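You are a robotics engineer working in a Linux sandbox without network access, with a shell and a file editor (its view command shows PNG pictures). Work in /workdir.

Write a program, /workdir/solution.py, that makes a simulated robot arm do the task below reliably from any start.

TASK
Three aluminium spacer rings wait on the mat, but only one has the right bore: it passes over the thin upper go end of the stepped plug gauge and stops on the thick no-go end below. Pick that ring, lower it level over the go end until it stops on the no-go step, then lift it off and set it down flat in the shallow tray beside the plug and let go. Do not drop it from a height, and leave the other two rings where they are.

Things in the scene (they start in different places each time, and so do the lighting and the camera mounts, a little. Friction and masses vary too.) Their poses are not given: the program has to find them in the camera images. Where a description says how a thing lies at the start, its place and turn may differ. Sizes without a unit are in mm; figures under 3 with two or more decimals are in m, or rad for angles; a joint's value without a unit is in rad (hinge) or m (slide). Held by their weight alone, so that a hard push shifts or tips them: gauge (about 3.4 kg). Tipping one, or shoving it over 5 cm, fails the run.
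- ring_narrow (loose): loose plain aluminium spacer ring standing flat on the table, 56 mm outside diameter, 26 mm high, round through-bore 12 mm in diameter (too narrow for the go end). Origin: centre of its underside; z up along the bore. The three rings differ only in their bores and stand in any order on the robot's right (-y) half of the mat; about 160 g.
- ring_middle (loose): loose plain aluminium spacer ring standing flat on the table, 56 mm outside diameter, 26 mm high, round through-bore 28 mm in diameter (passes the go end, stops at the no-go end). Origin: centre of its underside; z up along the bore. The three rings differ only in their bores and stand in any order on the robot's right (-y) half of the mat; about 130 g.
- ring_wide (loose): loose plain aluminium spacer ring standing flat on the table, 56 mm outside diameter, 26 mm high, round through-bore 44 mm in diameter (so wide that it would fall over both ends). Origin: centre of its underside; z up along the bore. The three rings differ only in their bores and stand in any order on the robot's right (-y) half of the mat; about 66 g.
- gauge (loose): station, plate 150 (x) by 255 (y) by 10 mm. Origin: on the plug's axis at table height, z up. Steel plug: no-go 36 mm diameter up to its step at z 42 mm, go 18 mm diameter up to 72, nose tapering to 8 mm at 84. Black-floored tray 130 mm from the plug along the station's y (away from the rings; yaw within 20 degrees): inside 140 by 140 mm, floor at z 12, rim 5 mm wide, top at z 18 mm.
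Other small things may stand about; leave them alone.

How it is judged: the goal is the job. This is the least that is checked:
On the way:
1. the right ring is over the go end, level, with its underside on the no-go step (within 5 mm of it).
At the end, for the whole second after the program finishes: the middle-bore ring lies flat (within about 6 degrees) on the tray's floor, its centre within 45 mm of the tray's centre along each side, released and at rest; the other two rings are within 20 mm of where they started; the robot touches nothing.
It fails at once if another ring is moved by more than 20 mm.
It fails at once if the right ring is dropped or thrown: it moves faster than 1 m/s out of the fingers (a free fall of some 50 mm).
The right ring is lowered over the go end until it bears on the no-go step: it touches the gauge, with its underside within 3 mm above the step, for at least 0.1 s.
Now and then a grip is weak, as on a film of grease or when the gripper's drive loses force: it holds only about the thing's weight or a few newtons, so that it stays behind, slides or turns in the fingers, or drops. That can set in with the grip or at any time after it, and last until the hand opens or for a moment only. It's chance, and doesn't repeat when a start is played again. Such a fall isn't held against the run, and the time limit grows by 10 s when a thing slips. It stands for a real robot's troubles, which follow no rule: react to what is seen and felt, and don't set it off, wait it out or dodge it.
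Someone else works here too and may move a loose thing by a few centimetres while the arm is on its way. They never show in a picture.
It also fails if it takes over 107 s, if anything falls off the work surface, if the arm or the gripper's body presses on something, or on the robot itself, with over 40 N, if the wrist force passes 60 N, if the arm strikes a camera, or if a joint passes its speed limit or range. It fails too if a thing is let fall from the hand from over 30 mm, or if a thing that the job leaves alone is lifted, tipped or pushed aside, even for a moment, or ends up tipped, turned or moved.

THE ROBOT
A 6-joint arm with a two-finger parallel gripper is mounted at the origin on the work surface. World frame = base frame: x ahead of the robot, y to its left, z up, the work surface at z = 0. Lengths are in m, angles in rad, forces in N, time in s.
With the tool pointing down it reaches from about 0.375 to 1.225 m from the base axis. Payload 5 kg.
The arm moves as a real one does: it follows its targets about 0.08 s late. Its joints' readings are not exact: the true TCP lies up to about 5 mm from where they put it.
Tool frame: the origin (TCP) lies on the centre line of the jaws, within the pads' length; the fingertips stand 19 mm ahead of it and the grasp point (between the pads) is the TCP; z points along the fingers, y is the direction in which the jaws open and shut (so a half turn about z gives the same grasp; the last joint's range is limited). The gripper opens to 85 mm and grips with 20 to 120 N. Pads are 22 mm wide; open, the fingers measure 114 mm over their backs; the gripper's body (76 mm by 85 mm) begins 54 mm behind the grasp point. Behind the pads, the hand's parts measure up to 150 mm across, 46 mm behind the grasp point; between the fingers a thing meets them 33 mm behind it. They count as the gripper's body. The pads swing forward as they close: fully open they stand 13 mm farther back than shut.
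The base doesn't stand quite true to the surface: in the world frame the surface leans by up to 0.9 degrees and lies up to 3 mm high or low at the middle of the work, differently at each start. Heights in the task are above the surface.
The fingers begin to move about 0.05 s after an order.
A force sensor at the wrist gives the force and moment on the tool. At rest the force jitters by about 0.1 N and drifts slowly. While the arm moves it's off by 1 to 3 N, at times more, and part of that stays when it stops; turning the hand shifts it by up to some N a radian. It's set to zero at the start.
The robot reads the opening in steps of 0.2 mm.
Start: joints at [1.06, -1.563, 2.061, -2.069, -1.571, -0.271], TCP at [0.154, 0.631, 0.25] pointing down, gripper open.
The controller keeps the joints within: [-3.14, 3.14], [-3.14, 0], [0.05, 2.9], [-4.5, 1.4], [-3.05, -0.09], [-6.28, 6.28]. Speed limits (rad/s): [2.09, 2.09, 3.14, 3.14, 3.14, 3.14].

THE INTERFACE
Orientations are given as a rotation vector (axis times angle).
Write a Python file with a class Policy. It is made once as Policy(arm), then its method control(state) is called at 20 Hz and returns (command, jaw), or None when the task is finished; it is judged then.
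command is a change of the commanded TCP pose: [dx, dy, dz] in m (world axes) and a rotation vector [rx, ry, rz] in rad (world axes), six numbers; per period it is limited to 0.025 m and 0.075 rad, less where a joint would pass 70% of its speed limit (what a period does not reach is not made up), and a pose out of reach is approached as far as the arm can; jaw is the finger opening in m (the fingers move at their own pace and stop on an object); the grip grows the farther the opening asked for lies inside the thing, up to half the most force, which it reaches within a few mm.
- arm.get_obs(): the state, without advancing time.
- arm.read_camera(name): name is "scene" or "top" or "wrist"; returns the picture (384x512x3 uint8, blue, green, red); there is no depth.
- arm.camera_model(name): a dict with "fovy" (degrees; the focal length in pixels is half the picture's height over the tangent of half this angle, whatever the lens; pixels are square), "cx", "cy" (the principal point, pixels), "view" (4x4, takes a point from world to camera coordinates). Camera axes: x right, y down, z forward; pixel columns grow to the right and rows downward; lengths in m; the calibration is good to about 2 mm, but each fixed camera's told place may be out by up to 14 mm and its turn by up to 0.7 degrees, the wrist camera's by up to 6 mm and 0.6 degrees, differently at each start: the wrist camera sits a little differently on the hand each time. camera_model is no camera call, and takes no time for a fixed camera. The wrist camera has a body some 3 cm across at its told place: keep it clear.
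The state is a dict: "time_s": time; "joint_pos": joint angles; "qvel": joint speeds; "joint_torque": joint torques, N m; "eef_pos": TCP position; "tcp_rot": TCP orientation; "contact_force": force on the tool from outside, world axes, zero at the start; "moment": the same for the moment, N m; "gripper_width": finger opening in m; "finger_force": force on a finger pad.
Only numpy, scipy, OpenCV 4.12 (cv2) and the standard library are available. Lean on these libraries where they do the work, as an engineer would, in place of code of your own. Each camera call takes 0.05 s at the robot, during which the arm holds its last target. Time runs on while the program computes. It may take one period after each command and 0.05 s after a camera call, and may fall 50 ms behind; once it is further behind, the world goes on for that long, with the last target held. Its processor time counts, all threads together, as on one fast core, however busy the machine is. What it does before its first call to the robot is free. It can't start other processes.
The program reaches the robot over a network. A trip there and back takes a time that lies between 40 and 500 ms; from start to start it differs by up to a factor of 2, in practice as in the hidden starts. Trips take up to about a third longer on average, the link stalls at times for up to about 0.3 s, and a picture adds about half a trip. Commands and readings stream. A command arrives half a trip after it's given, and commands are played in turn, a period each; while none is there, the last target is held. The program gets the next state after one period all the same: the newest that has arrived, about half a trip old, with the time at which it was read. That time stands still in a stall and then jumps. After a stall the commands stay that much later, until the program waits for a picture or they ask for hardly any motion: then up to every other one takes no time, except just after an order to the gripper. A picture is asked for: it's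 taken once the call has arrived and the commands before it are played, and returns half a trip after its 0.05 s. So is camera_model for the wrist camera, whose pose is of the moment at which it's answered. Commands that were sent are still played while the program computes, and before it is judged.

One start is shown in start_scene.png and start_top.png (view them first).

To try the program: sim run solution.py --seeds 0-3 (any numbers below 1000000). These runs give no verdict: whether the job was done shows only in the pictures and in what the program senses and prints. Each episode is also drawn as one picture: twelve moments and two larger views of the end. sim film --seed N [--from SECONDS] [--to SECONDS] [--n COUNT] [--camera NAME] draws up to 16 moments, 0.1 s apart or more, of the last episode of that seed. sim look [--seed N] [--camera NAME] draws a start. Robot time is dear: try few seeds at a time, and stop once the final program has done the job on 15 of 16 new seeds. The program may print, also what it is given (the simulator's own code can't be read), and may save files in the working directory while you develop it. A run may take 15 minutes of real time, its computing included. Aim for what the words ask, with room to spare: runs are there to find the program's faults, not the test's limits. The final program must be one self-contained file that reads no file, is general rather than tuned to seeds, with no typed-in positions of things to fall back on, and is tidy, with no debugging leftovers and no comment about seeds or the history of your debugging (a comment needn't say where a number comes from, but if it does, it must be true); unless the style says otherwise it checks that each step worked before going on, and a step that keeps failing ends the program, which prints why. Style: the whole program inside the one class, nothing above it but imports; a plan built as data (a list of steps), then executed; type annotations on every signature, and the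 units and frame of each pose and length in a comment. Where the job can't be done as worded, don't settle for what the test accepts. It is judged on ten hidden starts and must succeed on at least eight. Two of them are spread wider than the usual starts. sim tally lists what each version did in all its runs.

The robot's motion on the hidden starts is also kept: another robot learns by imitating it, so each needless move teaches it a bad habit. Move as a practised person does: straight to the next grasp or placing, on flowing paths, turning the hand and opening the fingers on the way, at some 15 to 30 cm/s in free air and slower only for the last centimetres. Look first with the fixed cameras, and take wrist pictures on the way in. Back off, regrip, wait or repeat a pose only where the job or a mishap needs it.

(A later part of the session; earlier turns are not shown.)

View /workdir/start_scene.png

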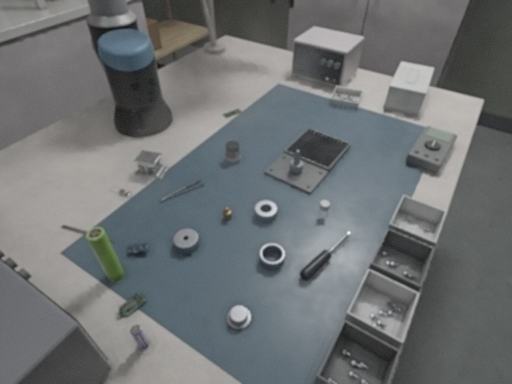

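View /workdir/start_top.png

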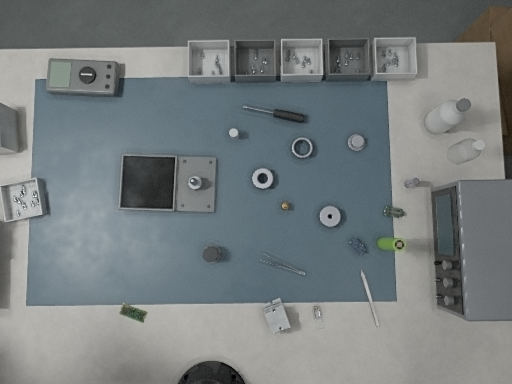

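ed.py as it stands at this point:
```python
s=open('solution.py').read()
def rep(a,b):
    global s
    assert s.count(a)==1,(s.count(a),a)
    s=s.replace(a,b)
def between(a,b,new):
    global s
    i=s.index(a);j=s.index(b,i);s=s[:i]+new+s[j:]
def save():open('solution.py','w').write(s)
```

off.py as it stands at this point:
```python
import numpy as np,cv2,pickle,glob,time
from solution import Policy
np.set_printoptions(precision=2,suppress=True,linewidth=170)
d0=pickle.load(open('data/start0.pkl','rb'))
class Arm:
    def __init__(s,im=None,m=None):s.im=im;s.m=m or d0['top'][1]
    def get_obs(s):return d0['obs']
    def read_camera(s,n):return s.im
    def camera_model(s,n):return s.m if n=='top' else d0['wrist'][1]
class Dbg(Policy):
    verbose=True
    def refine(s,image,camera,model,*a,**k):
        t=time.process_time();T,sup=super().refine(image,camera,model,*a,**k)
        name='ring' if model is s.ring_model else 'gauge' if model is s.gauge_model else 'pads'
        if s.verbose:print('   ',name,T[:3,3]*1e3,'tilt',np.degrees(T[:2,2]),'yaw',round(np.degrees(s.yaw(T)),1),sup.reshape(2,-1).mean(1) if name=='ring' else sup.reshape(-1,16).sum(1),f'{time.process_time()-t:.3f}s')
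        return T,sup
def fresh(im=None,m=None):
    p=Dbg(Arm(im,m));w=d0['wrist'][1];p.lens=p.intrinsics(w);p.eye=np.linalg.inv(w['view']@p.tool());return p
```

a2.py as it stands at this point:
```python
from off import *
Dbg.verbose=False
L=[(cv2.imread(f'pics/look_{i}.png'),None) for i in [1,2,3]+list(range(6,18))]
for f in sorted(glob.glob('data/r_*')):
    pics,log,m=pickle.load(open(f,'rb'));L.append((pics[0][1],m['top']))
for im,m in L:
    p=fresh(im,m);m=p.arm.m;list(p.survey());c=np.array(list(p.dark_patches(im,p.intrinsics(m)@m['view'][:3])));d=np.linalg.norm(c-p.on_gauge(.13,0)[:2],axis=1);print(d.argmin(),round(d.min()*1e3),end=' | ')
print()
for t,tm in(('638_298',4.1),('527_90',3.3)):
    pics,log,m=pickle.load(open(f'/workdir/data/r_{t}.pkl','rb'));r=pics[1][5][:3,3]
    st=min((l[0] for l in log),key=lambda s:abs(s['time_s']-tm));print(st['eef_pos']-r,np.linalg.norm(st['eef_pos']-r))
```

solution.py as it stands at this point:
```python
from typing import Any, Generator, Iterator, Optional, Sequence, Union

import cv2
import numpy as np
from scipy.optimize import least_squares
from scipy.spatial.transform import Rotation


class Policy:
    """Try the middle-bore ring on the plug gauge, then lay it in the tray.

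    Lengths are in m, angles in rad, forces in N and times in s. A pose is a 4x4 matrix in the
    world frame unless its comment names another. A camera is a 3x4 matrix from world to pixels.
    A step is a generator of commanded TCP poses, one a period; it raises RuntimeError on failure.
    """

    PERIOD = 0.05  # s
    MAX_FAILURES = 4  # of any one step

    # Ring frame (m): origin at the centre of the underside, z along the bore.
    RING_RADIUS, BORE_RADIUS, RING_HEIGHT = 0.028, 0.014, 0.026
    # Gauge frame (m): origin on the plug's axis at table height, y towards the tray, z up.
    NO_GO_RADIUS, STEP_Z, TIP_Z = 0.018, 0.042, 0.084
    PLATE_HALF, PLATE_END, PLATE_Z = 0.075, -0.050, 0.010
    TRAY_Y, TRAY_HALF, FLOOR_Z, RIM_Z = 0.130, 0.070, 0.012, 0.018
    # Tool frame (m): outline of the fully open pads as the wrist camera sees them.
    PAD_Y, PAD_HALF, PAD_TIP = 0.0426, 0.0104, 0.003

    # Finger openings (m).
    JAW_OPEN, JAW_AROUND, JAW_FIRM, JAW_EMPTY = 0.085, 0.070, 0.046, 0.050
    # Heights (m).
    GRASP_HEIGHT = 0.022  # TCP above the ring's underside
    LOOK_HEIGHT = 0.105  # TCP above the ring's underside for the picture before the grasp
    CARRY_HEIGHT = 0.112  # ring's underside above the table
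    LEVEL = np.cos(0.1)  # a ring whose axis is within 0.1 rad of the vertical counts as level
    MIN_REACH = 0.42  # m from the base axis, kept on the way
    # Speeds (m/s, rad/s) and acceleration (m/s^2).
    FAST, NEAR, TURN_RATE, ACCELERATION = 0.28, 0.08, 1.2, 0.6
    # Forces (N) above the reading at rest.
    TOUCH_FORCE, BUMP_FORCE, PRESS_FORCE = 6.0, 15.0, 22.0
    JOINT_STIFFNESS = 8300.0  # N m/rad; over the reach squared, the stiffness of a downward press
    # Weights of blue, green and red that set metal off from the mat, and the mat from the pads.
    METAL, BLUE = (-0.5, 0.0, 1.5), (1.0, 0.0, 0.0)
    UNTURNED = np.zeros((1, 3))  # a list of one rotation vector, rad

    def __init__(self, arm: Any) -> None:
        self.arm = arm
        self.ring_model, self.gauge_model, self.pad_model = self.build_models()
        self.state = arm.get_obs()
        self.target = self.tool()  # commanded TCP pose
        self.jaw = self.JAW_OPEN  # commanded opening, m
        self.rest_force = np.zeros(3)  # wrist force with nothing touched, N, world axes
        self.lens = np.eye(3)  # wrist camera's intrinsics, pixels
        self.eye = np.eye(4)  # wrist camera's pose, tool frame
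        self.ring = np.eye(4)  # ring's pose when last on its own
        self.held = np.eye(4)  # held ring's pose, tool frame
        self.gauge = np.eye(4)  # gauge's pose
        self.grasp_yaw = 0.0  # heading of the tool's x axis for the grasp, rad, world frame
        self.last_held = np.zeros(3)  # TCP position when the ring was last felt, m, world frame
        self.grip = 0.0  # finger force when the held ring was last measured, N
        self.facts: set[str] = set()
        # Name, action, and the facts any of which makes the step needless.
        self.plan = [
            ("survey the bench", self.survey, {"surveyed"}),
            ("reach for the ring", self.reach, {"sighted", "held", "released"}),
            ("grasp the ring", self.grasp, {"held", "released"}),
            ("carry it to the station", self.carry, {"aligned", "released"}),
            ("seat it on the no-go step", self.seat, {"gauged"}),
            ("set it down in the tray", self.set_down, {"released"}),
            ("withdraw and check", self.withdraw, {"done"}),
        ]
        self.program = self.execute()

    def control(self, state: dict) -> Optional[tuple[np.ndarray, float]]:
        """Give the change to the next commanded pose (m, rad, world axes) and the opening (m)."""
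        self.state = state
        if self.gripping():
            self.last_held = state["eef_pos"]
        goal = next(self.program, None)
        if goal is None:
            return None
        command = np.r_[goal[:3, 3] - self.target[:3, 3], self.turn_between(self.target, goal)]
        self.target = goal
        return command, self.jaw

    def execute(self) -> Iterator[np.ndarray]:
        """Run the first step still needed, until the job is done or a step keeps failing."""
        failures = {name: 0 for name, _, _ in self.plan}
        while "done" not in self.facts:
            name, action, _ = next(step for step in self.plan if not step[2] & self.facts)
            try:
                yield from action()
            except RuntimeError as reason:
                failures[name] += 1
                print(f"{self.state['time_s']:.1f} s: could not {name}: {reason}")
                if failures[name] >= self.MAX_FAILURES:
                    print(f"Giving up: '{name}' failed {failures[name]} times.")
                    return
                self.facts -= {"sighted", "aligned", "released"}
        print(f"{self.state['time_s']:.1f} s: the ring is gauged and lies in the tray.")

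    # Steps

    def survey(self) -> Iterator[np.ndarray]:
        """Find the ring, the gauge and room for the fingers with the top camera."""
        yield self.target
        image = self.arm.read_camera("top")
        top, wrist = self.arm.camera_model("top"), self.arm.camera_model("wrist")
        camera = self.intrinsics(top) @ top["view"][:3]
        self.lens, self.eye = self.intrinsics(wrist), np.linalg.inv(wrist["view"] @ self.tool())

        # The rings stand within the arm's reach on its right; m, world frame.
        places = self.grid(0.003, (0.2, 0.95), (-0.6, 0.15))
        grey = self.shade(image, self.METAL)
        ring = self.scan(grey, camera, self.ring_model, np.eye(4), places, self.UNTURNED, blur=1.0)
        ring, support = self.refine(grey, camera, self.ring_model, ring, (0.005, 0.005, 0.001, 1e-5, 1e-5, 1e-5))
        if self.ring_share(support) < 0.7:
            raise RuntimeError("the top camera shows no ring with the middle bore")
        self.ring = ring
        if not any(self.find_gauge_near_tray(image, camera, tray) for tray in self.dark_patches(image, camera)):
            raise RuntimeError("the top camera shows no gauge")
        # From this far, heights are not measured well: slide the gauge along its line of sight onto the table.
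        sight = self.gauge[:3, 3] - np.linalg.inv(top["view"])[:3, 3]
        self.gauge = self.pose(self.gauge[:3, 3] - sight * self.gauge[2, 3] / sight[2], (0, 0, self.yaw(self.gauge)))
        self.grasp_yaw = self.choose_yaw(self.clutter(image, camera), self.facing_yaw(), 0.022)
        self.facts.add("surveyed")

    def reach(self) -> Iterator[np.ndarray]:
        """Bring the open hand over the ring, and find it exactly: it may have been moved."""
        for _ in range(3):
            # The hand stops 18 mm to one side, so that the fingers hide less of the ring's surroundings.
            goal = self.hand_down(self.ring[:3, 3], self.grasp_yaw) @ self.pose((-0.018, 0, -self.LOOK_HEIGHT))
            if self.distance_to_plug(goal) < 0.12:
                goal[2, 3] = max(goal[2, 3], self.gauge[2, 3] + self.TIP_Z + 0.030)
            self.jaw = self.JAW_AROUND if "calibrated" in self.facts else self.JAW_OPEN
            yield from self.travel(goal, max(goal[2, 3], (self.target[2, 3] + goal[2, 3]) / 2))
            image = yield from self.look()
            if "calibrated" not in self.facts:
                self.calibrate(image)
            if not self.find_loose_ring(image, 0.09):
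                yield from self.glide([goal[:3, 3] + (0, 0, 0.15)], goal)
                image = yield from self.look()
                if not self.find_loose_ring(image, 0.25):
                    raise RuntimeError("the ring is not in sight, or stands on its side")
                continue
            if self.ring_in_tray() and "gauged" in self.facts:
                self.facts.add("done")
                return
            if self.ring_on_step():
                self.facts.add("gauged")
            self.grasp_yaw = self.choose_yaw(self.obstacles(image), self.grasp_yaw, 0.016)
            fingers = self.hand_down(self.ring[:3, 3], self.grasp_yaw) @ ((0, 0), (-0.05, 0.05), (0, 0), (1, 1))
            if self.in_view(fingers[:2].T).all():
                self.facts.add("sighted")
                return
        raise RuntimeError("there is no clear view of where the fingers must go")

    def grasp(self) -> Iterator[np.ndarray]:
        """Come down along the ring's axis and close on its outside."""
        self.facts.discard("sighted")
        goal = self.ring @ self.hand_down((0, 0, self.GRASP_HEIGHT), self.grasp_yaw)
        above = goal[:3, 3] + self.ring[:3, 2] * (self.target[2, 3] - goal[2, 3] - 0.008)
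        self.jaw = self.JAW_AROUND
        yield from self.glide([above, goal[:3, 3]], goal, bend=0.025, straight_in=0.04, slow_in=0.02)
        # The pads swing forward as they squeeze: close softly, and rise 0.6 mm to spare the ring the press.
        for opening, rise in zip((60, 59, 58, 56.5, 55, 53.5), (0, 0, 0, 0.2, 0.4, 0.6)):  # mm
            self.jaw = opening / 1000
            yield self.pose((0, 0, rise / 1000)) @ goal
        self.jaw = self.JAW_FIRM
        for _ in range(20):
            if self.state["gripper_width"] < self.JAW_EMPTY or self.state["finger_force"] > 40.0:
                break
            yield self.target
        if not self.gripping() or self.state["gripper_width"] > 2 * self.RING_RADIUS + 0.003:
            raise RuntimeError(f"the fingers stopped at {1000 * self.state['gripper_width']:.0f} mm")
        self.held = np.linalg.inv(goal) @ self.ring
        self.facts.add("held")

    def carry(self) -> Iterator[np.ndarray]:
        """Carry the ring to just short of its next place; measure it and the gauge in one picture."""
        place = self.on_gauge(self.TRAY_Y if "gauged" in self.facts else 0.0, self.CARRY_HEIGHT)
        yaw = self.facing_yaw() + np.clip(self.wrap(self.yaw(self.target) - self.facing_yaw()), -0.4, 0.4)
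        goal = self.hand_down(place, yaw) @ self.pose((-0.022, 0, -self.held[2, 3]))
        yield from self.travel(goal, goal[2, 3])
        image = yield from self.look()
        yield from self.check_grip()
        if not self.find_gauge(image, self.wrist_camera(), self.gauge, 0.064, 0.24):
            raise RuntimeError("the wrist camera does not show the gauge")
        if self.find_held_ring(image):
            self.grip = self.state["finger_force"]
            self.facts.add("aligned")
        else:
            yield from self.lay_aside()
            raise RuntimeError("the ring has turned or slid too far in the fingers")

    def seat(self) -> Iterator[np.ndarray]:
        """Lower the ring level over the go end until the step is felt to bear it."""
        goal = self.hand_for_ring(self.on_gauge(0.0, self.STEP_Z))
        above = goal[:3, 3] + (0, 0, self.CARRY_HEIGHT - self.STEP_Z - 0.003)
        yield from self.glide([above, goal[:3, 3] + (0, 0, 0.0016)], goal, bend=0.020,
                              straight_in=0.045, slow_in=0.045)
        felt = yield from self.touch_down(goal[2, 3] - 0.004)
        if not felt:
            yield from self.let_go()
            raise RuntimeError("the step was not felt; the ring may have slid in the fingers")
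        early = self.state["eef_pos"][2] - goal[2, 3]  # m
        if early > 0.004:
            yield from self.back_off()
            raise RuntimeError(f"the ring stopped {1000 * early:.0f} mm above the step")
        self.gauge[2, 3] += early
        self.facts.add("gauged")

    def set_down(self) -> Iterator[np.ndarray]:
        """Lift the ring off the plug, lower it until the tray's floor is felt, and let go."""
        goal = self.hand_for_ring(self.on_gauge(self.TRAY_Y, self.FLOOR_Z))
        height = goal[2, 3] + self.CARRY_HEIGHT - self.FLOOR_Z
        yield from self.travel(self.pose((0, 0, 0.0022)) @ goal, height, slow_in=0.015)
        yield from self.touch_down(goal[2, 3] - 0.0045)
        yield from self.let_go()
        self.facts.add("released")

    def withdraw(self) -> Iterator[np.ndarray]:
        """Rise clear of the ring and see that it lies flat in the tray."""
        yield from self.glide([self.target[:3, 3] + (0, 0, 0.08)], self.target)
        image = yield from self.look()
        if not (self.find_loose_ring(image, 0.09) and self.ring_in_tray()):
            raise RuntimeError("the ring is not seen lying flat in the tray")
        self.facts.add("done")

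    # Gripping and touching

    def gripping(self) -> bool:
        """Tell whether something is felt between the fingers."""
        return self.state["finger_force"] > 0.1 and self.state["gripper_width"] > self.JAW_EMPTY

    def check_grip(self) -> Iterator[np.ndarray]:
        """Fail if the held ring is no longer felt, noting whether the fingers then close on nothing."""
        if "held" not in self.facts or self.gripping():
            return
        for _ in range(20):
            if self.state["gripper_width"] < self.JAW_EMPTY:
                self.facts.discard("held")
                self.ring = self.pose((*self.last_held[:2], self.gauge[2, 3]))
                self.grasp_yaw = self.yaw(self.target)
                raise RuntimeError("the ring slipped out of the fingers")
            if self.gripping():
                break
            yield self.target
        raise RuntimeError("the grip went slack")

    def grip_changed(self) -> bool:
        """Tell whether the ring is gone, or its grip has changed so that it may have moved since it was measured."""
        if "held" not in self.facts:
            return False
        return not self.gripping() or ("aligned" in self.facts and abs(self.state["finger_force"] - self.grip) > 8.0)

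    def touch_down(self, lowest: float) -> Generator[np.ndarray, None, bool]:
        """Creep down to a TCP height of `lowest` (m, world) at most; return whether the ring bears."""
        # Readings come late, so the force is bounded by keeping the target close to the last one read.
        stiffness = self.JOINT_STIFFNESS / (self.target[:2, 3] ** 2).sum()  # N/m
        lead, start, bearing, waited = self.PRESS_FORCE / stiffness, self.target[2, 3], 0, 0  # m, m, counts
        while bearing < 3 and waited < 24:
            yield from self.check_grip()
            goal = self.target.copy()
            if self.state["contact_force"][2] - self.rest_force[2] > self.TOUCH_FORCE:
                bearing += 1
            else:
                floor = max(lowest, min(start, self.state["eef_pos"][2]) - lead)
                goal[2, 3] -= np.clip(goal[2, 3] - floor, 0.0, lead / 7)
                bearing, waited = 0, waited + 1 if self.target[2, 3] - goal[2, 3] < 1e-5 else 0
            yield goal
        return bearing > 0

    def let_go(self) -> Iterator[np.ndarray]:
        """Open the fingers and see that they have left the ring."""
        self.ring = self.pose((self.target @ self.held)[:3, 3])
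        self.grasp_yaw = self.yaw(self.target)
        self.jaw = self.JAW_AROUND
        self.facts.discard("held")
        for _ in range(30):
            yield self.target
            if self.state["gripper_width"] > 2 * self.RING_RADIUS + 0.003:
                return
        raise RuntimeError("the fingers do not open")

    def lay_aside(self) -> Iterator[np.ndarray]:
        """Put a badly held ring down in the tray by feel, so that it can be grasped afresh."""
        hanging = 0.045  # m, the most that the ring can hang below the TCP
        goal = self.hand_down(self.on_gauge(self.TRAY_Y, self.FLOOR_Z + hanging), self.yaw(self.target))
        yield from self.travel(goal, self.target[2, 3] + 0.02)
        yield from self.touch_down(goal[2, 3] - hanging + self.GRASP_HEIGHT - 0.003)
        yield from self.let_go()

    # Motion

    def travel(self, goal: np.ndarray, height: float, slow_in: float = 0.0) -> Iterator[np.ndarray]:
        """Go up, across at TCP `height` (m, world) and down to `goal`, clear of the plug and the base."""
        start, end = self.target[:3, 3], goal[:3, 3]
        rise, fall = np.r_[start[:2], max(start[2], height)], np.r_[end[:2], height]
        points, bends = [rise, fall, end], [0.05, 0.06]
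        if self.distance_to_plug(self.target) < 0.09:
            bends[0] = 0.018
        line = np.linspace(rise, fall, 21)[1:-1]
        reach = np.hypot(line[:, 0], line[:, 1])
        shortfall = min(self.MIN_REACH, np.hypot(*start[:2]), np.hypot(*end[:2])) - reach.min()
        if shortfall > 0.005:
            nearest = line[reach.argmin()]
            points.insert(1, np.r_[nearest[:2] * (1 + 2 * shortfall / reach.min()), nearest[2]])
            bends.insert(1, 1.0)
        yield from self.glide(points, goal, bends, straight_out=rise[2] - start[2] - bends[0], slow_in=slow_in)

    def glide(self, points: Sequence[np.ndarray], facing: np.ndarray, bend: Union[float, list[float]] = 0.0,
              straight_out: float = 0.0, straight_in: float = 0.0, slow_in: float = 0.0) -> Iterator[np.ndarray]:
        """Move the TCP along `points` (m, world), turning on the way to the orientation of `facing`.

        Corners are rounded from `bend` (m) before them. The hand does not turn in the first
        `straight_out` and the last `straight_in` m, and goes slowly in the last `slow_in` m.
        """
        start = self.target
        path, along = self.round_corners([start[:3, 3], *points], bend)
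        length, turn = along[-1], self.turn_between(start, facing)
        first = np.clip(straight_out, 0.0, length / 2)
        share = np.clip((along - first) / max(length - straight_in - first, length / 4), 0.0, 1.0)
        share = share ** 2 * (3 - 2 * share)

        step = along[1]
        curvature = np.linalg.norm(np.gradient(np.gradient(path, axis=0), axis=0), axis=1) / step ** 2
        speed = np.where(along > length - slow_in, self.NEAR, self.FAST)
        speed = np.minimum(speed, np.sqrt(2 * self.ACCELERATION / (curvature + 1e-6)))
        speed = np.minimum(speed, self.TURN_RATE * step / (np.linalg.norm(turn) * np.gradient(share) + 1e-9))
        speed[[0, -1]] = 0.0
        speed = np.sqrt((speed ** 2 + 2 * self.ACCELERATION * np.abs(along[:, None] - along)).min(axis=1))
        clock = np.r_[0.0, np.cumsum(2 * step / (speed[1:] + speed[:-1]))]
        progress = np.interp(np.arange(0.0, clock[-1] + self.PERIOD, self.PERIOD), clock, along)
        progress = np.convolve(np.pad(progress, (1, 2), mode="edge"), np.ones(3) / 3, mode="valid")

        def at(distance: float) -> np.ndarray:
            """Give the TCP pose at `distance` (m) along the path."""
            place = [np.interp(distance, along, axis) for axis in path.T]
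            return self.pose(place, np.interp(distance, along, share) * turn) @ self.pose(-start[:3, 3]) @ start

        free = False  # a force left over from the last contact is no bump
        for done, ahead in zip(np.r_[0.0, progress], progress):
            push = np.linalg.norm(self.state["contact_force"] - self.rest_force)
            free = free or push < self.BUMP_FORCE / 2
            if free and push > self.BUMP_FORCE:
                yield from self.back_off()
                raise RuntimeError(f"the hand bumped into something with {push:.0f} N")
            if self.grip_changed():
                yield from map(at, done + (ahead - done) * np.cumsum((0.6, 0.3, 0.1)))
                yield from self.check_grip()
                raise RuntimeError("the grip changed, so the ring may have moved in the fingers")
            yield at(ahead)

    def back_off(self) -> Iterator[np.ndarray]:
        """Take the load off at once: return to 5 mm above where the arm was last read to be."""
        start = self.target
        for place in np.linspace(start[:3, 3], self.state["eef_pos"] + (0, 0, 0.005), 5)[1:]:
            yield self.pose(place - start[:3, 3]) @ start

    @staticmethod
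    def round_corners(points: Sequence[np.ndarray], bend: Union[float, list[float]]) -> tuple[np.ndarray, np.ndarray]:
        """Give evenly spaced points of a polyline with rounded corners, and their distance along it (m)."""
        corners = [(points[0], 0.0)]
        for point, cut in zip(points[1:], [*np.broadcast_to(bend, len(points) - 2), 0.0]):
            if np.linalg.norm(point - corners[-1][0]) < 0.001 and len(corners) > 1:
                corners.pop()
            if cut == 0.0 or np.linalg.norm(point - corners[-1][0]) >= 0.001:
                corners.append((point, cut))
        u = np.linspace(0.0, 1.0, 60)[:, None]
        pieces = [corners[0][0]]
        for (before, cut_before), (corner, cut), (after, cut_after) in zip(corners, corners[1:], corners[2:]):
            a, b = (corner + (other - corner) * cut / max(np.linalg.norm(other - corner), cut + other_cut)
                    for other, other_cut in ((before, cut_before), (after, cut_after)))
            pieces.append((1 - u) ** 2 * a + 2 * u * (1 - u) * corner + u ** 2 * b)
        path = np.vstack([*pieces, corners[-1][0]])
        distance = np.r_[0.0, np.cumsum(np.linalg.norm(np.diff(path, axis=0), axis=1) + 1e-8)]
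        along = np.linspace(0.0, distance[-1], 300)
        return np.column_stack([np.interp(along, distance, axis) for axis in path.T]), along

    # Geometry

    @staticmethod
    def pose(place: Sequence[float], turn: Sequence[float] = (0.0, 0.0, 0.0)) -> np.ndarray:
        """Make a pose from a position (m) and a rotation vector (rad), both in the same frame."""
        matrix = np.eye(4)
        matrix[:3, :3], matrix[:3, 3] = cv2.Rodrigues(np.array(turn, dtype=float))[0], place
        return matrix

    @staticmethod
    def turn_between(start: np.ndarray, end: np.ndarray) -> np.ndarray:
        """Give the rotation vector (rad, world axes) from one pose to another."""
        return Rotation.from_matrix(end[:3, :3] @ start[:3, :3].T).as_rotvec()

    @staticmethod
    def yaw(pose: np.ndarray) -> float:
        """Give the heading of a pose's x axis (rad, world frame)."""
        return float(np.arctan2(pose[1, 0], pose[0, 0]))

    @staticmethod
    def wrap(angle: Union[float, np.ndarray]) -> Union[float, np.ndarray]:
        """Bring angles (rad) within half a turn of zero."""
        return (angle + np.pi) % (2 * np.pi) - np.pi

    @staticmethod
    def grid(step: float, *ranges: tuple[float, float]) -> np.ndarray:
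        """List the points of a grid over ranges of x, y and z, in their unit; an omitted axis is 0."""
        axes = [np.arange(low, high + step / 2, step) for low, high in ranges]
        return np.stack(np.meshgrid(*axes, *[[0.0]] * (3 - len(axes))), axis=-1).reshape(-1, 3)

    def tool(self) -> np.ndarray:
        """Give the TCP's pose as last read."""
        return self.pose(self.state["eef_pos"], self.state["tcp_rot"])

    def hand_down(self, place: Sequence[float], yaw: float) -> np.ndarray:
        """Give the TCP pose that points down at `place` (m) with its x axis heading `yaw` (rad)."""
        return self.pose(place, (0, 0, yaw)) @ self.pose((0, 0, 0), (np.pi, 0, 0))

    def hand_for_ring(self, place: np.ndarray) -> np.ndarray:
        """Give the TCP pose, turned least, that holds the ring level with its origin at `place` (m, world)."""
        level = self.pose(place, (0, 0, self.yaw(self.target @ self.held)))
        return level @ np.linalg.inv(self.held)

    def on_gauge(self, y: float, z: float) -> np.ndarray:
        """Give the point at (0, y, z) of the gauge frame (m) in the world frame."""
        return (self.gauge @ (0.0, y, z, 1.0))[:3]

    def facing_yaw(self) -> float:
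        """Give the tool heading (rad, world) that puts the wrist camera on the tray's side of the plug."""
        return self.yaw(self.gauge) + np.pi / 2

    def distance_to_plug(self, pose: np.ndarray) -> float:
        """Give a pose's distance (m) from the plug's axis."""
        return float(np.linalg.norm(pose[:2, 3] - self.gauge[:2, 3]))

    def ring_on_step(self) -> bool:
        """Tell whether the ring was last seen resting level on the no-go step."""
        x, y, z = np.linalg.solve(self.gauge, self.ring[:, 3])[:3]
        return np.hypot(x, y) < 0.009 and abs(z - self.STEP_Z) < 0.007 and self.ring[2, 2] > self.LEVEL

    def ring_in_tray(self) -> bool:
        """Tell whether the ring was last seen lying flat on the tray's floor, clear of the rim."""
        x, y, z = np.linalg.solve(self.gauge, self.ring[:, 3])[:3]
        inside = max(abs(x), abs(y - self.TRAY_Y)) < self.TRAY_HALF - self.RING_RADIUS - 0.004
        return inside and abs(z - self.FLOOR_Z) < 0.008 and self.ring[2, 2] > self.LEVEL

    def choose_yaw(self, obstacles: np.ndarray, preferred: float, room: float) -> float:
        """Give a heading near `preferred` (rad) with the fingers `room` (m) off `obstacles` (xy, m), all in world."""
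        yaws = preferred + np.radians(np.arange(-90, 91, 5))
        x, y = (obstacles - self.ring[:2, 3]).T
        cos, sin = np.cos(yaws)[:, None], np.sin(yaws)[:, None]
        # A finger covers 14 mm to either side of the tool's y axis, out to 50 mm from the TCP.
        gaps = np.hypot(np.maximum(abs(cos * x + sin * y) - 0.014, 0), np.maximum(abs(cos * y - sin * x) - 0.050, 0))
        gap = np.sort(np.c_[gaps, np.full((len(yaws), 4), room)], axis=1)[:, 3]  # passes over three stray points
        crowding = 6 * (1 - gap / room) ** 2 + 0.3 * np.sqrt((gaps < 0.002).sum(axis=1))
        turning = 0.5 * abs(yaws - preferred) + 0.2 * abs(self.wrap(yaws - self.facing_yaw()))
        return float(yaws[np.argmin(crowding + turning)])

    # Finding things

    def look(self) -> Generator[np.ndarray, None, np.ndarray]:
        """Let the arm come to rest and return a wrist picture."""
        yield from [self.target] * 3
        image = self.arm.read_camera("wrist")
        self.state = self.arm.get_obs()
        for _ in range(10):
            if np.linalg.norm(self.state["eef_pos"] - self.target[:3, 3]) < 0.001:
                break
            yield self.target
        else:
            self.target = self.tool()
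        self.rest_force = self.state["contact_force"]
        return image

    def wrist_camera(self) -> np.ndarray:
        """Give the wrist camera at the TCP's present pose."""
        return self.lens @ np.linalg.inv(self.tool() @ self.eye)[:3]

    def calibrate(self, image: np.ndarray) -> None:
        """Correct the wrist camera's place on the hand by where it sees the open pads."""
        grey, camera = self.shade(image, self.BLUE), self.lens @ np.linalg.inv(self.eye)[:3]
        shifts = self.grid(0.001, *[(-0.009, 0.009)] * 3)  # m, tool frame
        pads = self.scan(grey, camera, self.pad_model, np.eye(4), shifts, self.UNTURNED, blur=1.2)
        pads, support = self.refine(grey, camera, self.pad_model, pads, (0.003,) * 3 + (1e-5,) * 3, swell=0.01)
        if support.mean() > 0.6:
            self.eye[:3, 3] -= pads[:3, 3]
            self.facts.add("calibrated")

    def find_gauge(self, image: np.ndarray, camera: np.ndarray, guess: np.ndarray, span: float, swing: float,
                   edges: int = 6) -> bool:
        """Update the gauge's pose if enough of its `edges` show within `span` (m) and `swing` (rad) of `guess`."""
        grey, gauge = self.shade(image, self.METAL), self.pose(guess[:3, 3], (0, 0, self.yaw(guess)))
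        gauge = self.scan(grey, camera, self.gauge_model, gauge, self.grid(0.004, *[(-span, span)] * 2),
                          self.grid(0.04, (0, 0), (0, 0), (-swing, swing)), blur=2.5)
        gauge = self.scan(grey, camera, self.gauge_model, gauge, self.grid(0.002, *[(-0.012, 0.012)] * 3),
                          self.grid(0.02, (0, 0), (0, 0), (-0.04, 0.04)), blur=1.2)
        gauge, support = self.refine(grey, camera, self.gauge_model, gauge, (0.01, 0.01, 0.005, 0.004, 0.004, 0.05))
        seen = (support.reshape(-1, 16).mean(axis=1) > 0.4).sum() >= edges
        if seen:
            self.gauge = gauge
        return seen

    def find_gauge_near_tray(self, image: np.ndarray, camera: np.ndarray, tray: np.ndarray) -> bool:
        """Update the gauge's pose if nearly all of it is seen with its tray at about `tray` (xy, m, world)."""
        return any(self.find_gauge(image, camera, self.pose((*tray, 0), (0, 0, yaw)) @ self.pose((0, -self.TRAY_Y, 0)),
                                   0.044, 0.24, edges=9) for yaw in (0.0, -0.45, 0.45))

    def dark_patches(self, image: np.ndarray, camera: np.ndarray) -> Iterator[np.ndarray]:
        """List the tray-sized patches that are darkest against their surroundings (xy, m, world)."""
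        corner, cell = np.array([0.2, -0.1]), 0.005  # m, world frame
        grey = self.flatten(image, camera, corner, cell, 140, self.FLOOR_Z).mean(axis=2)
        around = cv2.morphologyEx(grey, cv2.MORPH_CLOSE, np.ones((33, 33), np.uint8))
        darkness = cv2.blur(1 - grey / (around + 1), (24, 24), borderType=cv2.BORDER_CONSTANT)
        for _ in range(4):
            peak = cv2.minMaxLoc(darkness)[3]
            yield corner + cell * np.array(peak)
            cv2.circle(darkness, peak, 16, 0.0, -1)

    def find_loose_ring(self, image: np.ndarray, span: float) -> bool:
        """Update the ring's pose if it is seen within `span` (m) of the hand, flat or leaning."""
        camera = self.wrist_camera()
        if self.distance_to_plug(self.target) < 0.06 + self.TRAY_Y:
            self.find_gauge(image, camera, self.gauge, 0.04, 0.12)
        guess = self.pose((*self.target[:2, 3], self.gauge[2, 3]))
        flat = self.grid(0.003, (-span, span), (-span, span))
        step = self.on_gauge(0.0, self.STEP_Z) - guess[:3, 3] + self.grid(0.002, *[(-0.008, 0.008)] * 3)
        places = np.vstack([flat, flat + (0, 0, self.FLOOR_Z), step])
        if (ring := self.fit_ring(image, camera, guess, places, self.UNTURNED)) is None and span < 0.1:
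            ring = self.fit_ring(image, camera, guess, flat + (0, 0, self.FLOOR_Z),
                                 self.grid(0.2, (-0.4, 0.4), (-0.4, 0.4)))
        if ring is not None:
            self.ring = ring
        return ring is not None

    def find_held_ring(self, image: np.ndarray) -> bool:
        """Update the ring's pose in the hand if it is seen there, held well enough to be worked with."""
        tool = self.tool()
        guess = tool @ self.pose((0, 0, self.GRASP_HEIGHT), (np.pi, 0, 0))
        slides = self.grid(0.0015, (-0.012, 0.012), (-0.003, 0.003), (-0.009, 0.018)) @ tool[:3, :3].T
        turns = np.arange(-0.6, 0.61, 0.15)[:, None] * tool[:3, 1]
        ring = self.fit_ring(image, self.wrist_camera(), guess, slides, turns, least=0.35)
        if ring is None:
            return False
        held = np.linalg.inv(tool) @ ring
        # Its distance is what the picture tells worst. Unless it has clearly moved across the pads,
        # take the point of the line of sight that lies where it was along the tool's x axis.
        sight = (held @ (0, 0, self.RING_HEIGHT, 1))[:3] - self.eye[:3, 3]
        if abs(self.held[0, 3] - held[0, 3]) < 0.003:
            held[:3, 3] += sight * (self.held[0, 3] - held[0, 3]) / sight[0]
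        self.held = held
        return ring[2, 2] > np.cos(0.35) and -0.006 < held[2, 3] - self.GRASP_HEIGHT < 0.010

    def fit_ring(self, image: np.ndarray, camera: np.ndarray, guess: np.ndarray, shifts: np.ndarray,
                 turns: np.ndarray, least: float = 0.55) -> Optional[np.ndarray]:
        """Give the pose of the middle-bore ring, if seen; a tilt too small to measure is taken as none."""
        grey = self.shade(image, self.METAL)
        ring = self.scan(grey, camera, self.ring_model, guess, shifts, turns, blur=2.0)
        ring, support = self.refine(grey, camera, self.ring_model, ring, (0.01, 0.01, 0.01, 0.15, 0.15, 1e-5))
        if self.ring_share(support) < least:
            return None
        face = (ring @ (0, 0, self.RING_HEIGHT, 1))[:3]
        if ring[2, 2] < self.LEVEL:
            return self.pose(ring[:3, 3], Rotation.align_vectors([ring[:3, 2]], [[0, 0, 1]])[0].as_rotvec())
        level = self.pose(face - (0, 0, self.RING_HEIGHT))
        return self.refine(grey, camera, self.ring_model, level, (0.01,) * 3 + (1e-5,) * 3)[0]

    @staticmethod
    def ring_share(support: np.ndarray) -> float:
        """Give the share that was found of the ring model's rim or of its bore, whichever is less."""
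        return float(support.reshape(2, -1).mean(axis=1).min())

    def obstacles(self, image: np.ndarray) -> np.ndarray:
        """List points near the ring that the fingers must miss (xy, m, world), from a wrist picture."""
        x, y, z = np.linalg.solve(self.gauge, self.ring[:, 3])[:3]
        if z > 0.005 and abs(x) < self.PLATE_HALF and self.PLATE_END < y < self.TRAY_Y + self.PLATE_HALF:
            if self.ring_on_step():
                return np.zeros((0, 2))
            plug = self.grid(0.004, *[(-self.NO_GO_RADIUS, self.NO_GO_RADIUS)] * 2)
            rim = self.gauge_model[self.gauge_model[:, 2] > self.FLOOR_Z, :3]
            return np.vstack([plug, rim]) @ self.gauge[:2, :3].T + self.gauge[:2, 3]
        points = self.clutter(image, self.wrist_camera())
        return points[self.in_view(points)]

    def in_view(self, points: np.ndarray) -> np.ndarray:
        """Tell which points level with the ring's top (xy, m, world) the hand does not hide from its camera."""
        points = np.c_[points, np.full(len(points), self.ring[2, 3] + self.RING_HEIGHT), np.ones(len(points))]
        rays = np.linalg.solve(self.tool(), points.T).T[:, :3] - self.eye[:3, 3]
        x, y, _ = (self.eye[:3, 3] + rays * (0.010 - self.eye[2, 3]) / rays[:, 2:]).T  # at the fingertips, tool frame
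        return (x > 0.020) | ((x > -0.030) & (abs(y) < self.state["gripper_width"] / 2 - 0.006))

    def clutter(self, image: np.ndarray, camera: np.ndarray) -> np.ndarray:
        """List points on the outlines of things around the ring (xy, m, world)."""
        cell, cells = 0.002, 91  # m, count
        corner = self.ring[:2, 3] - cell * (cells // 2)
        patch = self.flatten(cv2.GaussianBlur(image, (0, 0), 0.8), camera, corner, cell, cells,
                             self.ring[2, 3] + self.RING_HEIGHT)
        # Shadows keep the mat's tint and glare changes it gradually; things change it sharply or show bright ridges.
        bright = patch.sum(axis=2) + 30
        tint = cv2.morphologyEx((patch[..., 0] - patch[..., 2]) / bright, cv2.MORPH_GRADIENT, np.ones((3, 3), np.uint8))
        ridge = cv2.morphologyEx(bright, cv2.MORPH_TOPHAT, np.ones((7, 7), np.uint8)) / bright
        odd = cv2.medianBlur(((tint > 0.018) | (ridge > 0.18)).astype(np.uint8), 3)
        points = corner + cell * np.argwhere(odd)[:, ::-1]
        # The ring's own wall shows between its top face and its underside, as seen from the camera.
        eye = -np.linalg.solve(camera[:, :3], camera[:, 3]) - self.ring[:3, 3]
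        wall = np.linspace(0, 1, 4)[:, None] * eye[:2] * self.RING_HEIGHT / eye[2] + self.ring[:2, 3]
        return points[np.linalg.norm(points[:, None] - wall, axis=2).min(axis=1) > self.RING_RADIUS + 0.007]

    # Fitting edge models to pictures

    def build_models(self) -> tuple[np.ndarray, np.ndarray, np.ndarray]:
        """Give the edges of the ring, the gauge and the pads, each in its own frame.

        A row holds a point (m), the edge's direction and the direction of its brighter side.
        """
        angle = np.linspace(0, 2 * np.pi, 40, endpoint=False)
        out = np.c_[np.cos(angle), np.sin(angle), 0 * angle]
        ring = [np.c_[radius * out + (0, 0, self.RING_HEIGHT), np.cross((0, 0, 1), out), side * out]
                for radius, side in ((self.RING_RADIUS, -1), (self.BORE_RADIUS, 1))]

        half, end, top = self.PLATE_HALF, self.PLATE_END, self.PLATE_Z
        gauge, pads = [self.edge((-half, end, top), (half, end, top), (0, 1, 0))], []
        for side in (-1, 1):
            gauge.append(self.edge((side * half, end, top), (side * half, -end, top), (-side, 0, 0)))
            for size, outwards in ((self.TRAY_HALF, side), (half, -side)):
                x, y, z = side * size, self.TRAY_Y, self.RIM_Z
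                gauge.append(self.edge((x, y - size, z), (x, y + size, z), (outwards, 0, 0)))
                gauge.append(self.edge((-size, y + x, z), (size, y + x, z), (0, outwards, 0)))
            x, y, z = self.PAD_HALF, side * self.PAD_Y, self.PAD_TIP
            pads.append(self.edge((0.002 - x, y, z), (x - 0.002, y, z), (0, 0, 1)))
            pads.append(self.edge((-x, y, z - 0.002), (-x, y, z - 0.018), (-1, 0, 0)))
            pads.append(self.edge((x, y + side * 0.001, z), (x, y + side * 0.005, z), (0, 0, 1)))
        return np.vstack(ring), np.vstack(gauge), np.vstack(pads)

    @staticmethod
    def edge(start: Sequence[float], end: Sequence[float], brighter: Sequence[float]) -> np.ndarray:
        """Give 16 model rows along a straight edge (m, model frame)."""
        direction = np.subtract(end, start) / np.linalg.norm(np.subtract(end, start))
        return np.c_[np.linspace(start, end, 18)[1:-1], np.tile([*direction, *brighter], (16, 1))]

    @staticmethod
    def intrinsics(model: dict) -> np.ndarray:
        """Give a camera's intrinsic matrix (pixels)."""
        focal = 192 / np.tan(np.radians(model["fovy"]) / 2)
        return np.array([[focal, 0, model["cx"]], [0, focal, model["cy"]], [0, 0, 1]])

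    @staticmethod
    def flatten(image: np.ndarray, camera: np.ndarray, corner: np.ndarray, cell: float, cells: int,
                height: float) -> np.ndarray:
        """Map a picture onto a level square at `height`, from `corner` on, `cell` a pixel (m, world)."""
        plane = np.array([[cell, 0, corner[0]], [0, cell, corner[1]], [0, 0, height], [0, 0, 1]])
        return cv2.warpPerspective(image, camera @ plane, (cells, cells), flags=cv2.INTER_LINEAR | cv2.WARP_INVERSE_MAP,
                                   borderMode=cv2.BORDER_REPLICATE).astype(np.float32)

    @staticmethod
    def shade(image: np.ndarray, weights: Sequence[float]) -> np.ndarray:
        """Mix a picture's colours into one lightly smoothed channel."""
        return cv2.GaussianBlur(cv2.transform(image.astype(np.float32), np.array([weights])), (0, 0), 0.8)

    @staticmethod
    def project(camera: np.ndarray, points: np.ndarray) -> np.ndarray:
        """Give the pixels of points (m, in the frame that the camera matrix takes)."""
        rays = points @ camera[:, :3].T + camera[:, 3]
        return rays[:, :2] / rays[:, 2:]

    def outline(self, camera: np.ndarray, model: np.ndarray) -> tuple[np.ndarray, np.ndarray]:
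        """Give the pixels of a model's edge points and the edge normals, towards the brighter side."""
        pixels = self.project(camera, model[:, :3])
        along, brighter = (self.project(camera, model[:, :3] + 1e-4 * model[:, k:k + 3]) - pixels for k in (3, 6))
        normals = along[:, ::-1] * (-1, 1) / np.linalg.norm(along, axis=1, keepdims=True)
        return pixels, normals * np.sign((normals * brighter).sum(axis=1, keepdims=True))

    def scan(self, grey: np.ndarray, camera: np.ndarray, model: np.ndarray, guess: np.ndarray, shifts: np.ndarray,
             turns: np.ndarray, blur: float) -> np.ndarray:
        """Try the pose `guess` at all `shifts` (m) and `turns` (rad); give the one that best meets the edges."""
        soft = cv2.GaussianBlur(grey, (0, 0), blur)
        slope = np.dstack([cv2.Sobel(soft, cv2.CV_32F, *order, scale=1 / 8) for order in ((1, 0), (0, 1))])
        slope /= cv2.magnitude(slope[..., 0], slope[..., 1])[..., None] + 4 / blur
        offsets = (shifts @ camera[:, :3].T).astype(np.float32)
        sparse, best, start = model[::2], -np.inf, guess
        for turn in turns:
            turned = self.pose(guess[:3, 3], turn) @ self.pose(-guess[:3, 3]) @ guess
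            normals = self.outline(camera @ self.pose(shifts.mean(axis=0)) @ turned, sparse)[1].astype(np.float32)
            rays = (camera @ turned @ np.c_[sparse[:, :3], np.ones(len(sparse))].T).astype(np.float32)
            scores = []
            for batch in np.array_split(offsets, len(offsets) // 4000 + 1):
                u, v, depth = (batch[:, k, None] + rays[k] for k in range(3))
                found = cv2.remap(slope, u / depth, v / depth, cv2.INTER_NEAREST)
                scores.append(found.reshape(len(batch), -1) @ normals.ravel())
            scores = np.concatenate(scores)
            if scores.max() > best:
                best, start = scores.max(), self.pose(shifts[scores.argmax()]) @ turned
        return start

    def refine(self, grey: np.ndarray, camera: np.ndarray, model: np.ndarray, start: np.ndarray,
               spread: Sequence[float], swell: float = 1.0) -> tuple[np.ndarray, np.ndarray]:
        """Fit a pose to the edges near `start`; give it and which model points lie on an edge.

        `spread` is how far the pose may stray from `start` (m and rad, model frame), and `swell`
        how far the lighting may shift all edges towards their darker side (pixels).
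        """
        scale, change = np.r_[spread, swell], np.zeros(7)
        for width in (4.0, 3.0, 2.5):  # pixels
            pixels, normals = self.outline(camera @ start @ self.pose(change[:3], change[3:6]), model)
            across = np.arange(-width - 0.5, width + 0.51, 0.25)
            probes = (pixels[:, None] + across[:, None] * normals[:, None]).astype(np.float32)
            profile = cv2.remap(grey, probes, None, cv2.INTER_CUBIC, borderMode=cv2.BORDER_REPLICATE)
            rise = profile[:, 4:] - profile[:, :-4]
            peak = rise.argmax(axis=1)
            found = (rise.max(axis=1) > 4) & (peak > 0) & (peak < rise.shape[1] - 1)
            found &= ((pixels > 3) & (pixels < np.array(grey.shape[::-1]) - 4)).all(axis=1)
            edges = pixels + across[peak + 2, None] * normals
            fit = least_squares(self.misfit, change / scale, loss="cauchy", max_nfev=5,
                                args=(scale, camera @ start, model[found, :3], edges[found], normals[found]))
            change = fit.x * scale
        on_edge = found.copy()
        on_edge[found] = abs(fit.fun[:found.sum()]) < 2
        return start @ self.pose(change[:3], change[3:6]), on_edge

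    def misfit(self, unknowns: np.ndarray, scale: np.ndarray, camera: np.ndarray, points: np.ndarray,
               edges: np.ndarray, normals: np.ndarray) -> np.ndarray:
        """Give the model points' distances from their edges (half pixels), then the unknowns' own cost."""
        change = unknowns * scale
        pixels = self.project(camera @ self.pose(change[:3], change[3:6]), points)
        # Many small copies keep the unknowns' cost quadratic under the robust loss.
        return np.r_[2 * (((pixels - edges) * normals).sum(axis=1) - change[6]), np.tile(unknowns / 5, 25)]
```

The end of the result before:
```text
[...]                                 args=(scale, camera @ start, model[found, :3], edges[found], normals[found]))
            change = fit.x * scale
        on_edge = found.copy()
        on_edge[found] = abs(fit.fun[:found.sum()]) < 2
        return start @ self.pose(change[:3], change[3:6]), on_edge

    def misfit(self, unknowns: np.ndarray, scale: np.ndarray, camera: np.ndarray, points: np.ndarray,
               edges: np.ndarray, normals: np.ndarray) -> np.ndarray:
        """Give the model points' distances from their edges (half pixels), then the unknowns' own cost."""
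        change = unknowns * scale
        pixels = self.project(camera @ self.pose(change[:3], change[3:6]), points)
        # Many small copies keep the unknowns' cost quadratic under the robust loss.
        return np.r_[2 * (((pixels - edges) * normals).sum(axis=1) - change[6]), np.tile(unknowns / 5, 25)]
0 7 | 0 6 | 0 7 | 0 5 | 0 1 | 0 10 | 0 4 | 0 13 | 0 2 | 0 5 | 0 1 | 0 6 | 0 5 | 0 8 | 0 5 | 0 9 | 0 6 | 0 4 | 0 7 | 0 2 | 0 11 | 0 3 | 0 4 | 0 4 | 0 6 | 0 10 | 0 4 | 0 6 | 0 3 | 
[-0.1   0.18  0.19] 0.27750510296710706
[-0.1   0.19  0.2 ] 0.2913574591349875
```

```bash
cd /workdir; python3 - <<'E'
from ed import *
rep("""                   edges: int = 6) -> bool:
        \"\"\"Update the gauge's pose if enough of its `edges` show within `span` (m) and `swing` (rad) of `guess`.\"\"\"""",
"""                   least: float = 0.35) -> bool:
        \"\"\"Update the gauge's pose if a share `least` of its edges shows near `guess`: within `span` m, `swing` rad.\"\"\"""")
rep("""        seen = (support.reshape(-1, 16).mean(axis=1) > 0.4).sum() >= edges
        if seen:
            self.gauge = gauge
        return seen
""","""        if support.mean() < least:
            return False
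        self.gauge = gauge
        return True
""")
rep("edges=9)","least=0.75)")
rep("""self.gauge, 0.064, 0.24):
            raise RuntimeError("the wrist camera does not show the gauge")
""","""self.gauge, 0.072, 0.24):
            yield from self.glide([goal[:3, 3] + (0, 0, 0.10)], goal)  # m higher, for a wider view
            image = yield from self.look()
            self.find_gauge(image, self.wrist_camera(), self.gauge, 0.12, 0.4)
            raise RuntimeError("the gauge is not where it was")
""")
rep("""        goal = self.hand_down(place, yaw) @ self.pose((-0.022, 0, -self.held[2, 3]))
""","""        # Stopping 22 mm short, the ring leaves the plug and the plate's edges in view.
        goal = self.hand_down(place, yaw) @ self.pose((-0.022, 0, -self.held[2, 3]))
""")
rep("[goal[:3, 3] + (0, 0, 0.15)], goal)","[goal[:3, 3] + (0, 0, 0.15)], goal)  # m higher, for a wider view")
rep("""            fingers = self.hand_down(""","""            # The backs of the two fingers at the grasp; m, world frame, one to a column.
            fingers = self.hand_down(""")
rep("self.grasp_yaw)\n        above = goal[:3, 3] + self.ring[:3, 2] * (self.target[2, 3] - goal[2, 3] - 0.008)","self.grasp_yaw)\n        above = goal[:3, 3] + self.ring[:3, 2] * (self.target[2, 3] - goal[2, 3] - 0.008)  # m, world frame")
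rep("self.CARRY_HEIGHT - self.STEP_Z - 0.003)\n","self.CARRY_HEIGHT - self.STEP_Z - 0.003)  # m, world frame\n        # The last 1.6 mm are done by feel.\n")
rep("self.CARRY_HEIGHT - self.FLOOR_Z\n","self.CARRY_HEIGHT - self.FLOOR_Z  # of the TCP, m, world frame\n        # The last 2.2 mm are done by feel. If a weak grip hides the touch, the ring is down all the same.\n")
rep("""        flat = self.grid(0.003, (-span, span), (-span, span))
""","""        # Shifts from the guess (m, world axes): on the mat, on the plate or in the tray, and on the step.
        flat = self.grid(0.003, (-span, span), (-span, span))
""")
rep("""        slides = self.grid(""","""        # Slides along the pads (m) and turns about the line between them (rad), in world axes.
        slides = self.grid(""")
rep("""        start, end = self.target[:3, 3], goal[:3, 3]
""","""        start, end = self.target[:3, 3], goal[:3, 3]  # m, world frame, as are the corners between them
""")
rep("""        line = np.linspace(rise, fall, 21)[1:-1]
""","""        # Bow outwards where the straight line would pass too near the base.
        line = np.linspace(rise, fall, 21)[1:-1]
""")
rep("""        step = along[1]
""","""        # As fast as the bends, the hand's turn and the acceleration allow, from rest to rest.
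        step = along[1]
""")
rep("""        tint = cv2.morphologyEx((patch[..., 0] - patch[..., 2]) / bright, cv2.MORPH_GRADIENT, np.ones((3, 3), np.uint8))
""","""        blueness = (patch[..., 0] - patch[..., 2]) / bright
        tint = cv2.morphologyEx(blueness, cv2.MORPH_GRADIENT, np.ones((3, 3), np.uint8))
""")
save()
E
awk 'length>120' solution.py
cat > a3.py <<'E'
from off import *
Dbg.verbose=False
rng=np.random.default_rng(0)
cases=[]
for f in sorted(glob.glob('data/r_*')):
    pics,log,m=pickle.load(open(f,'rb'))
    cases+=[(f,im,o,eye,g) for n,im,o,eye,g,r,facts in pics if 'held' in facts]
p=fresh();pics=pickle.load(open(glob.glob('data/p1_*')[0],'rb'))[0];p.calibrate(pics[4][1])
cases+=[(n,im,o,p.eye,p.pose((.524,.164,0),(0,0,-.31))) for n,im,o in pics if n in('h1','h3','h4')]
for f,im,o,eye,g in cases:
    p=fresh();p.eye=eye;p.state=o;p.target=p.tool();assert p.find_gauge(im,p.wrist_camera(),g,.072,.24);G=p.gauge;E=[]
    for k in range(5):
        g2=p.pose(G[:3,3]+[*rng.uniform(-.06,.06,2),rng.uniform(-.008,.008)],(0,0,p.yaw(G)+rng.uniform(-.2,.2)))
        ok=p.find_gauge(im,p.wrist_camera(),g2,.072,.24);E.append(np.linalg.norm((p.gauge-G)@(0,0,.06,1))*1e3 if ok else -1)
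    # gauge 45 mm farther ahead: only the lower part of this picture's view would be in frame
    cut=im.copy();cut[:45]=cut[45];ok=p.find_gauge(cut,p.wrist_camera(),g,.072,.24)
    print(f,np.array(E),'cut',ok,((p.gauge-G)@(0,0,.06,1))[:3]*1e3)
E
python3 a3.py; python3 a2.py | head -1
```

```text
data/r_405_282.pkl [0.06 0.04 0.05 0.1  0.11] cut True [ 0.1   0.4  -0.36]
data/r_405_282.pkl [0.08 0.05 0.1  0.04 0.09] cut True [ 0.2   0.65 -0.92]
data/r_405_282.pkl [0.37 0.15 0.39 0.06 0.32] cut True [0. 0. 0.]
data/r_455_61.pkl [0.05 0.04 0.03 0.03 0.08] cut True [ 0.12  0.11 -0.67]
data/r_459_324.pkl [0.08 0.09 0.09 0.08 0.05] cut True [ 0.1   0.15 -0.04]
data/r_478_37.pkl [0.05 0.03 0.04 0.12 0.04] cut True [ 0.    0.14 -0.19]
data/r_515_215.pkl [0.16 0.03 0.24 0.03 0.07] cut True [ 0.01  0.04 -0.11]
data/r_527_90.pkl [0.03 0.07 0.03 0.09 0.07] cut True [ 0.04  0.19 -0.46]
data/r_527_90.pkl [0.13 0.06 9.19 0.12 0.09] cut True [-0.04 -0.08 -0.01]
data/r_552_328.pkl [0.15 0.07 0.1  0.26 0.07] cut True [-0.01  0.11 -0.31]
data/r_553_35.pkl [0.03 0.04 0.07 0.16 0.09] cut True [ 0.02 -0.02 -0.19]
data/r_560_333.pkl [0.13 0.07 0.04 0.26 0.06] cut True [ 0.14  0.3  -0.39]
data/r_560_333.pkl [0.1  0.08 0.19 0.19 0.09] cut True [0. 0. 0.]
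data/r_566_45.pkl [0.08 0.08 0.05 0.05 0.06] cut True [-0.    0.17 -0.09]
data/r_567_194.pkl [0.14 0.03 0.06 0.08 0.03] cut True [ 0.02  0.19 -0.27]
data/r_593_297.pkl [0.08 0.02 0.06 0.04 0.06] cut True [ 0.04  0.17 -0.13]
data/r_638_298.pkl [0.1  0.05 0.1  0.05 0.04] cut True [ 0.29  0.21 -0.48]
data/r_652_136.pkl [0.1  0.05 0.03 0.05 0.04] cut True [-0.01  0.19 -0.43]
h1 [0.15 0.14 0.13 0.11 0.08] cut True [ 0.2  0.2 -0.3]
h3 [0.06 0.11 0.03 0.1  0.04] cut True [0.05 0.09 0.16]
h4 [0.11 0.15 0.03 0.12 0.02] cut True [0. 0. 0.]
0 7 | 0 6 | 0 7 | 0 5 | 0 1 | 0 10 | 0 4 | 0 13 | 0 2 | 0 5 | 0 1 | 0 6 | 0 5 | 0 8 | 0 5 | 0 9 | 0 6 | 0 4 | 0 7 | 0 2 | 0 11 | 0 3 | 0 4 | 0 4 | 0 6 | 0 10 | 0 4 | 0 6 | 0 3 |
```

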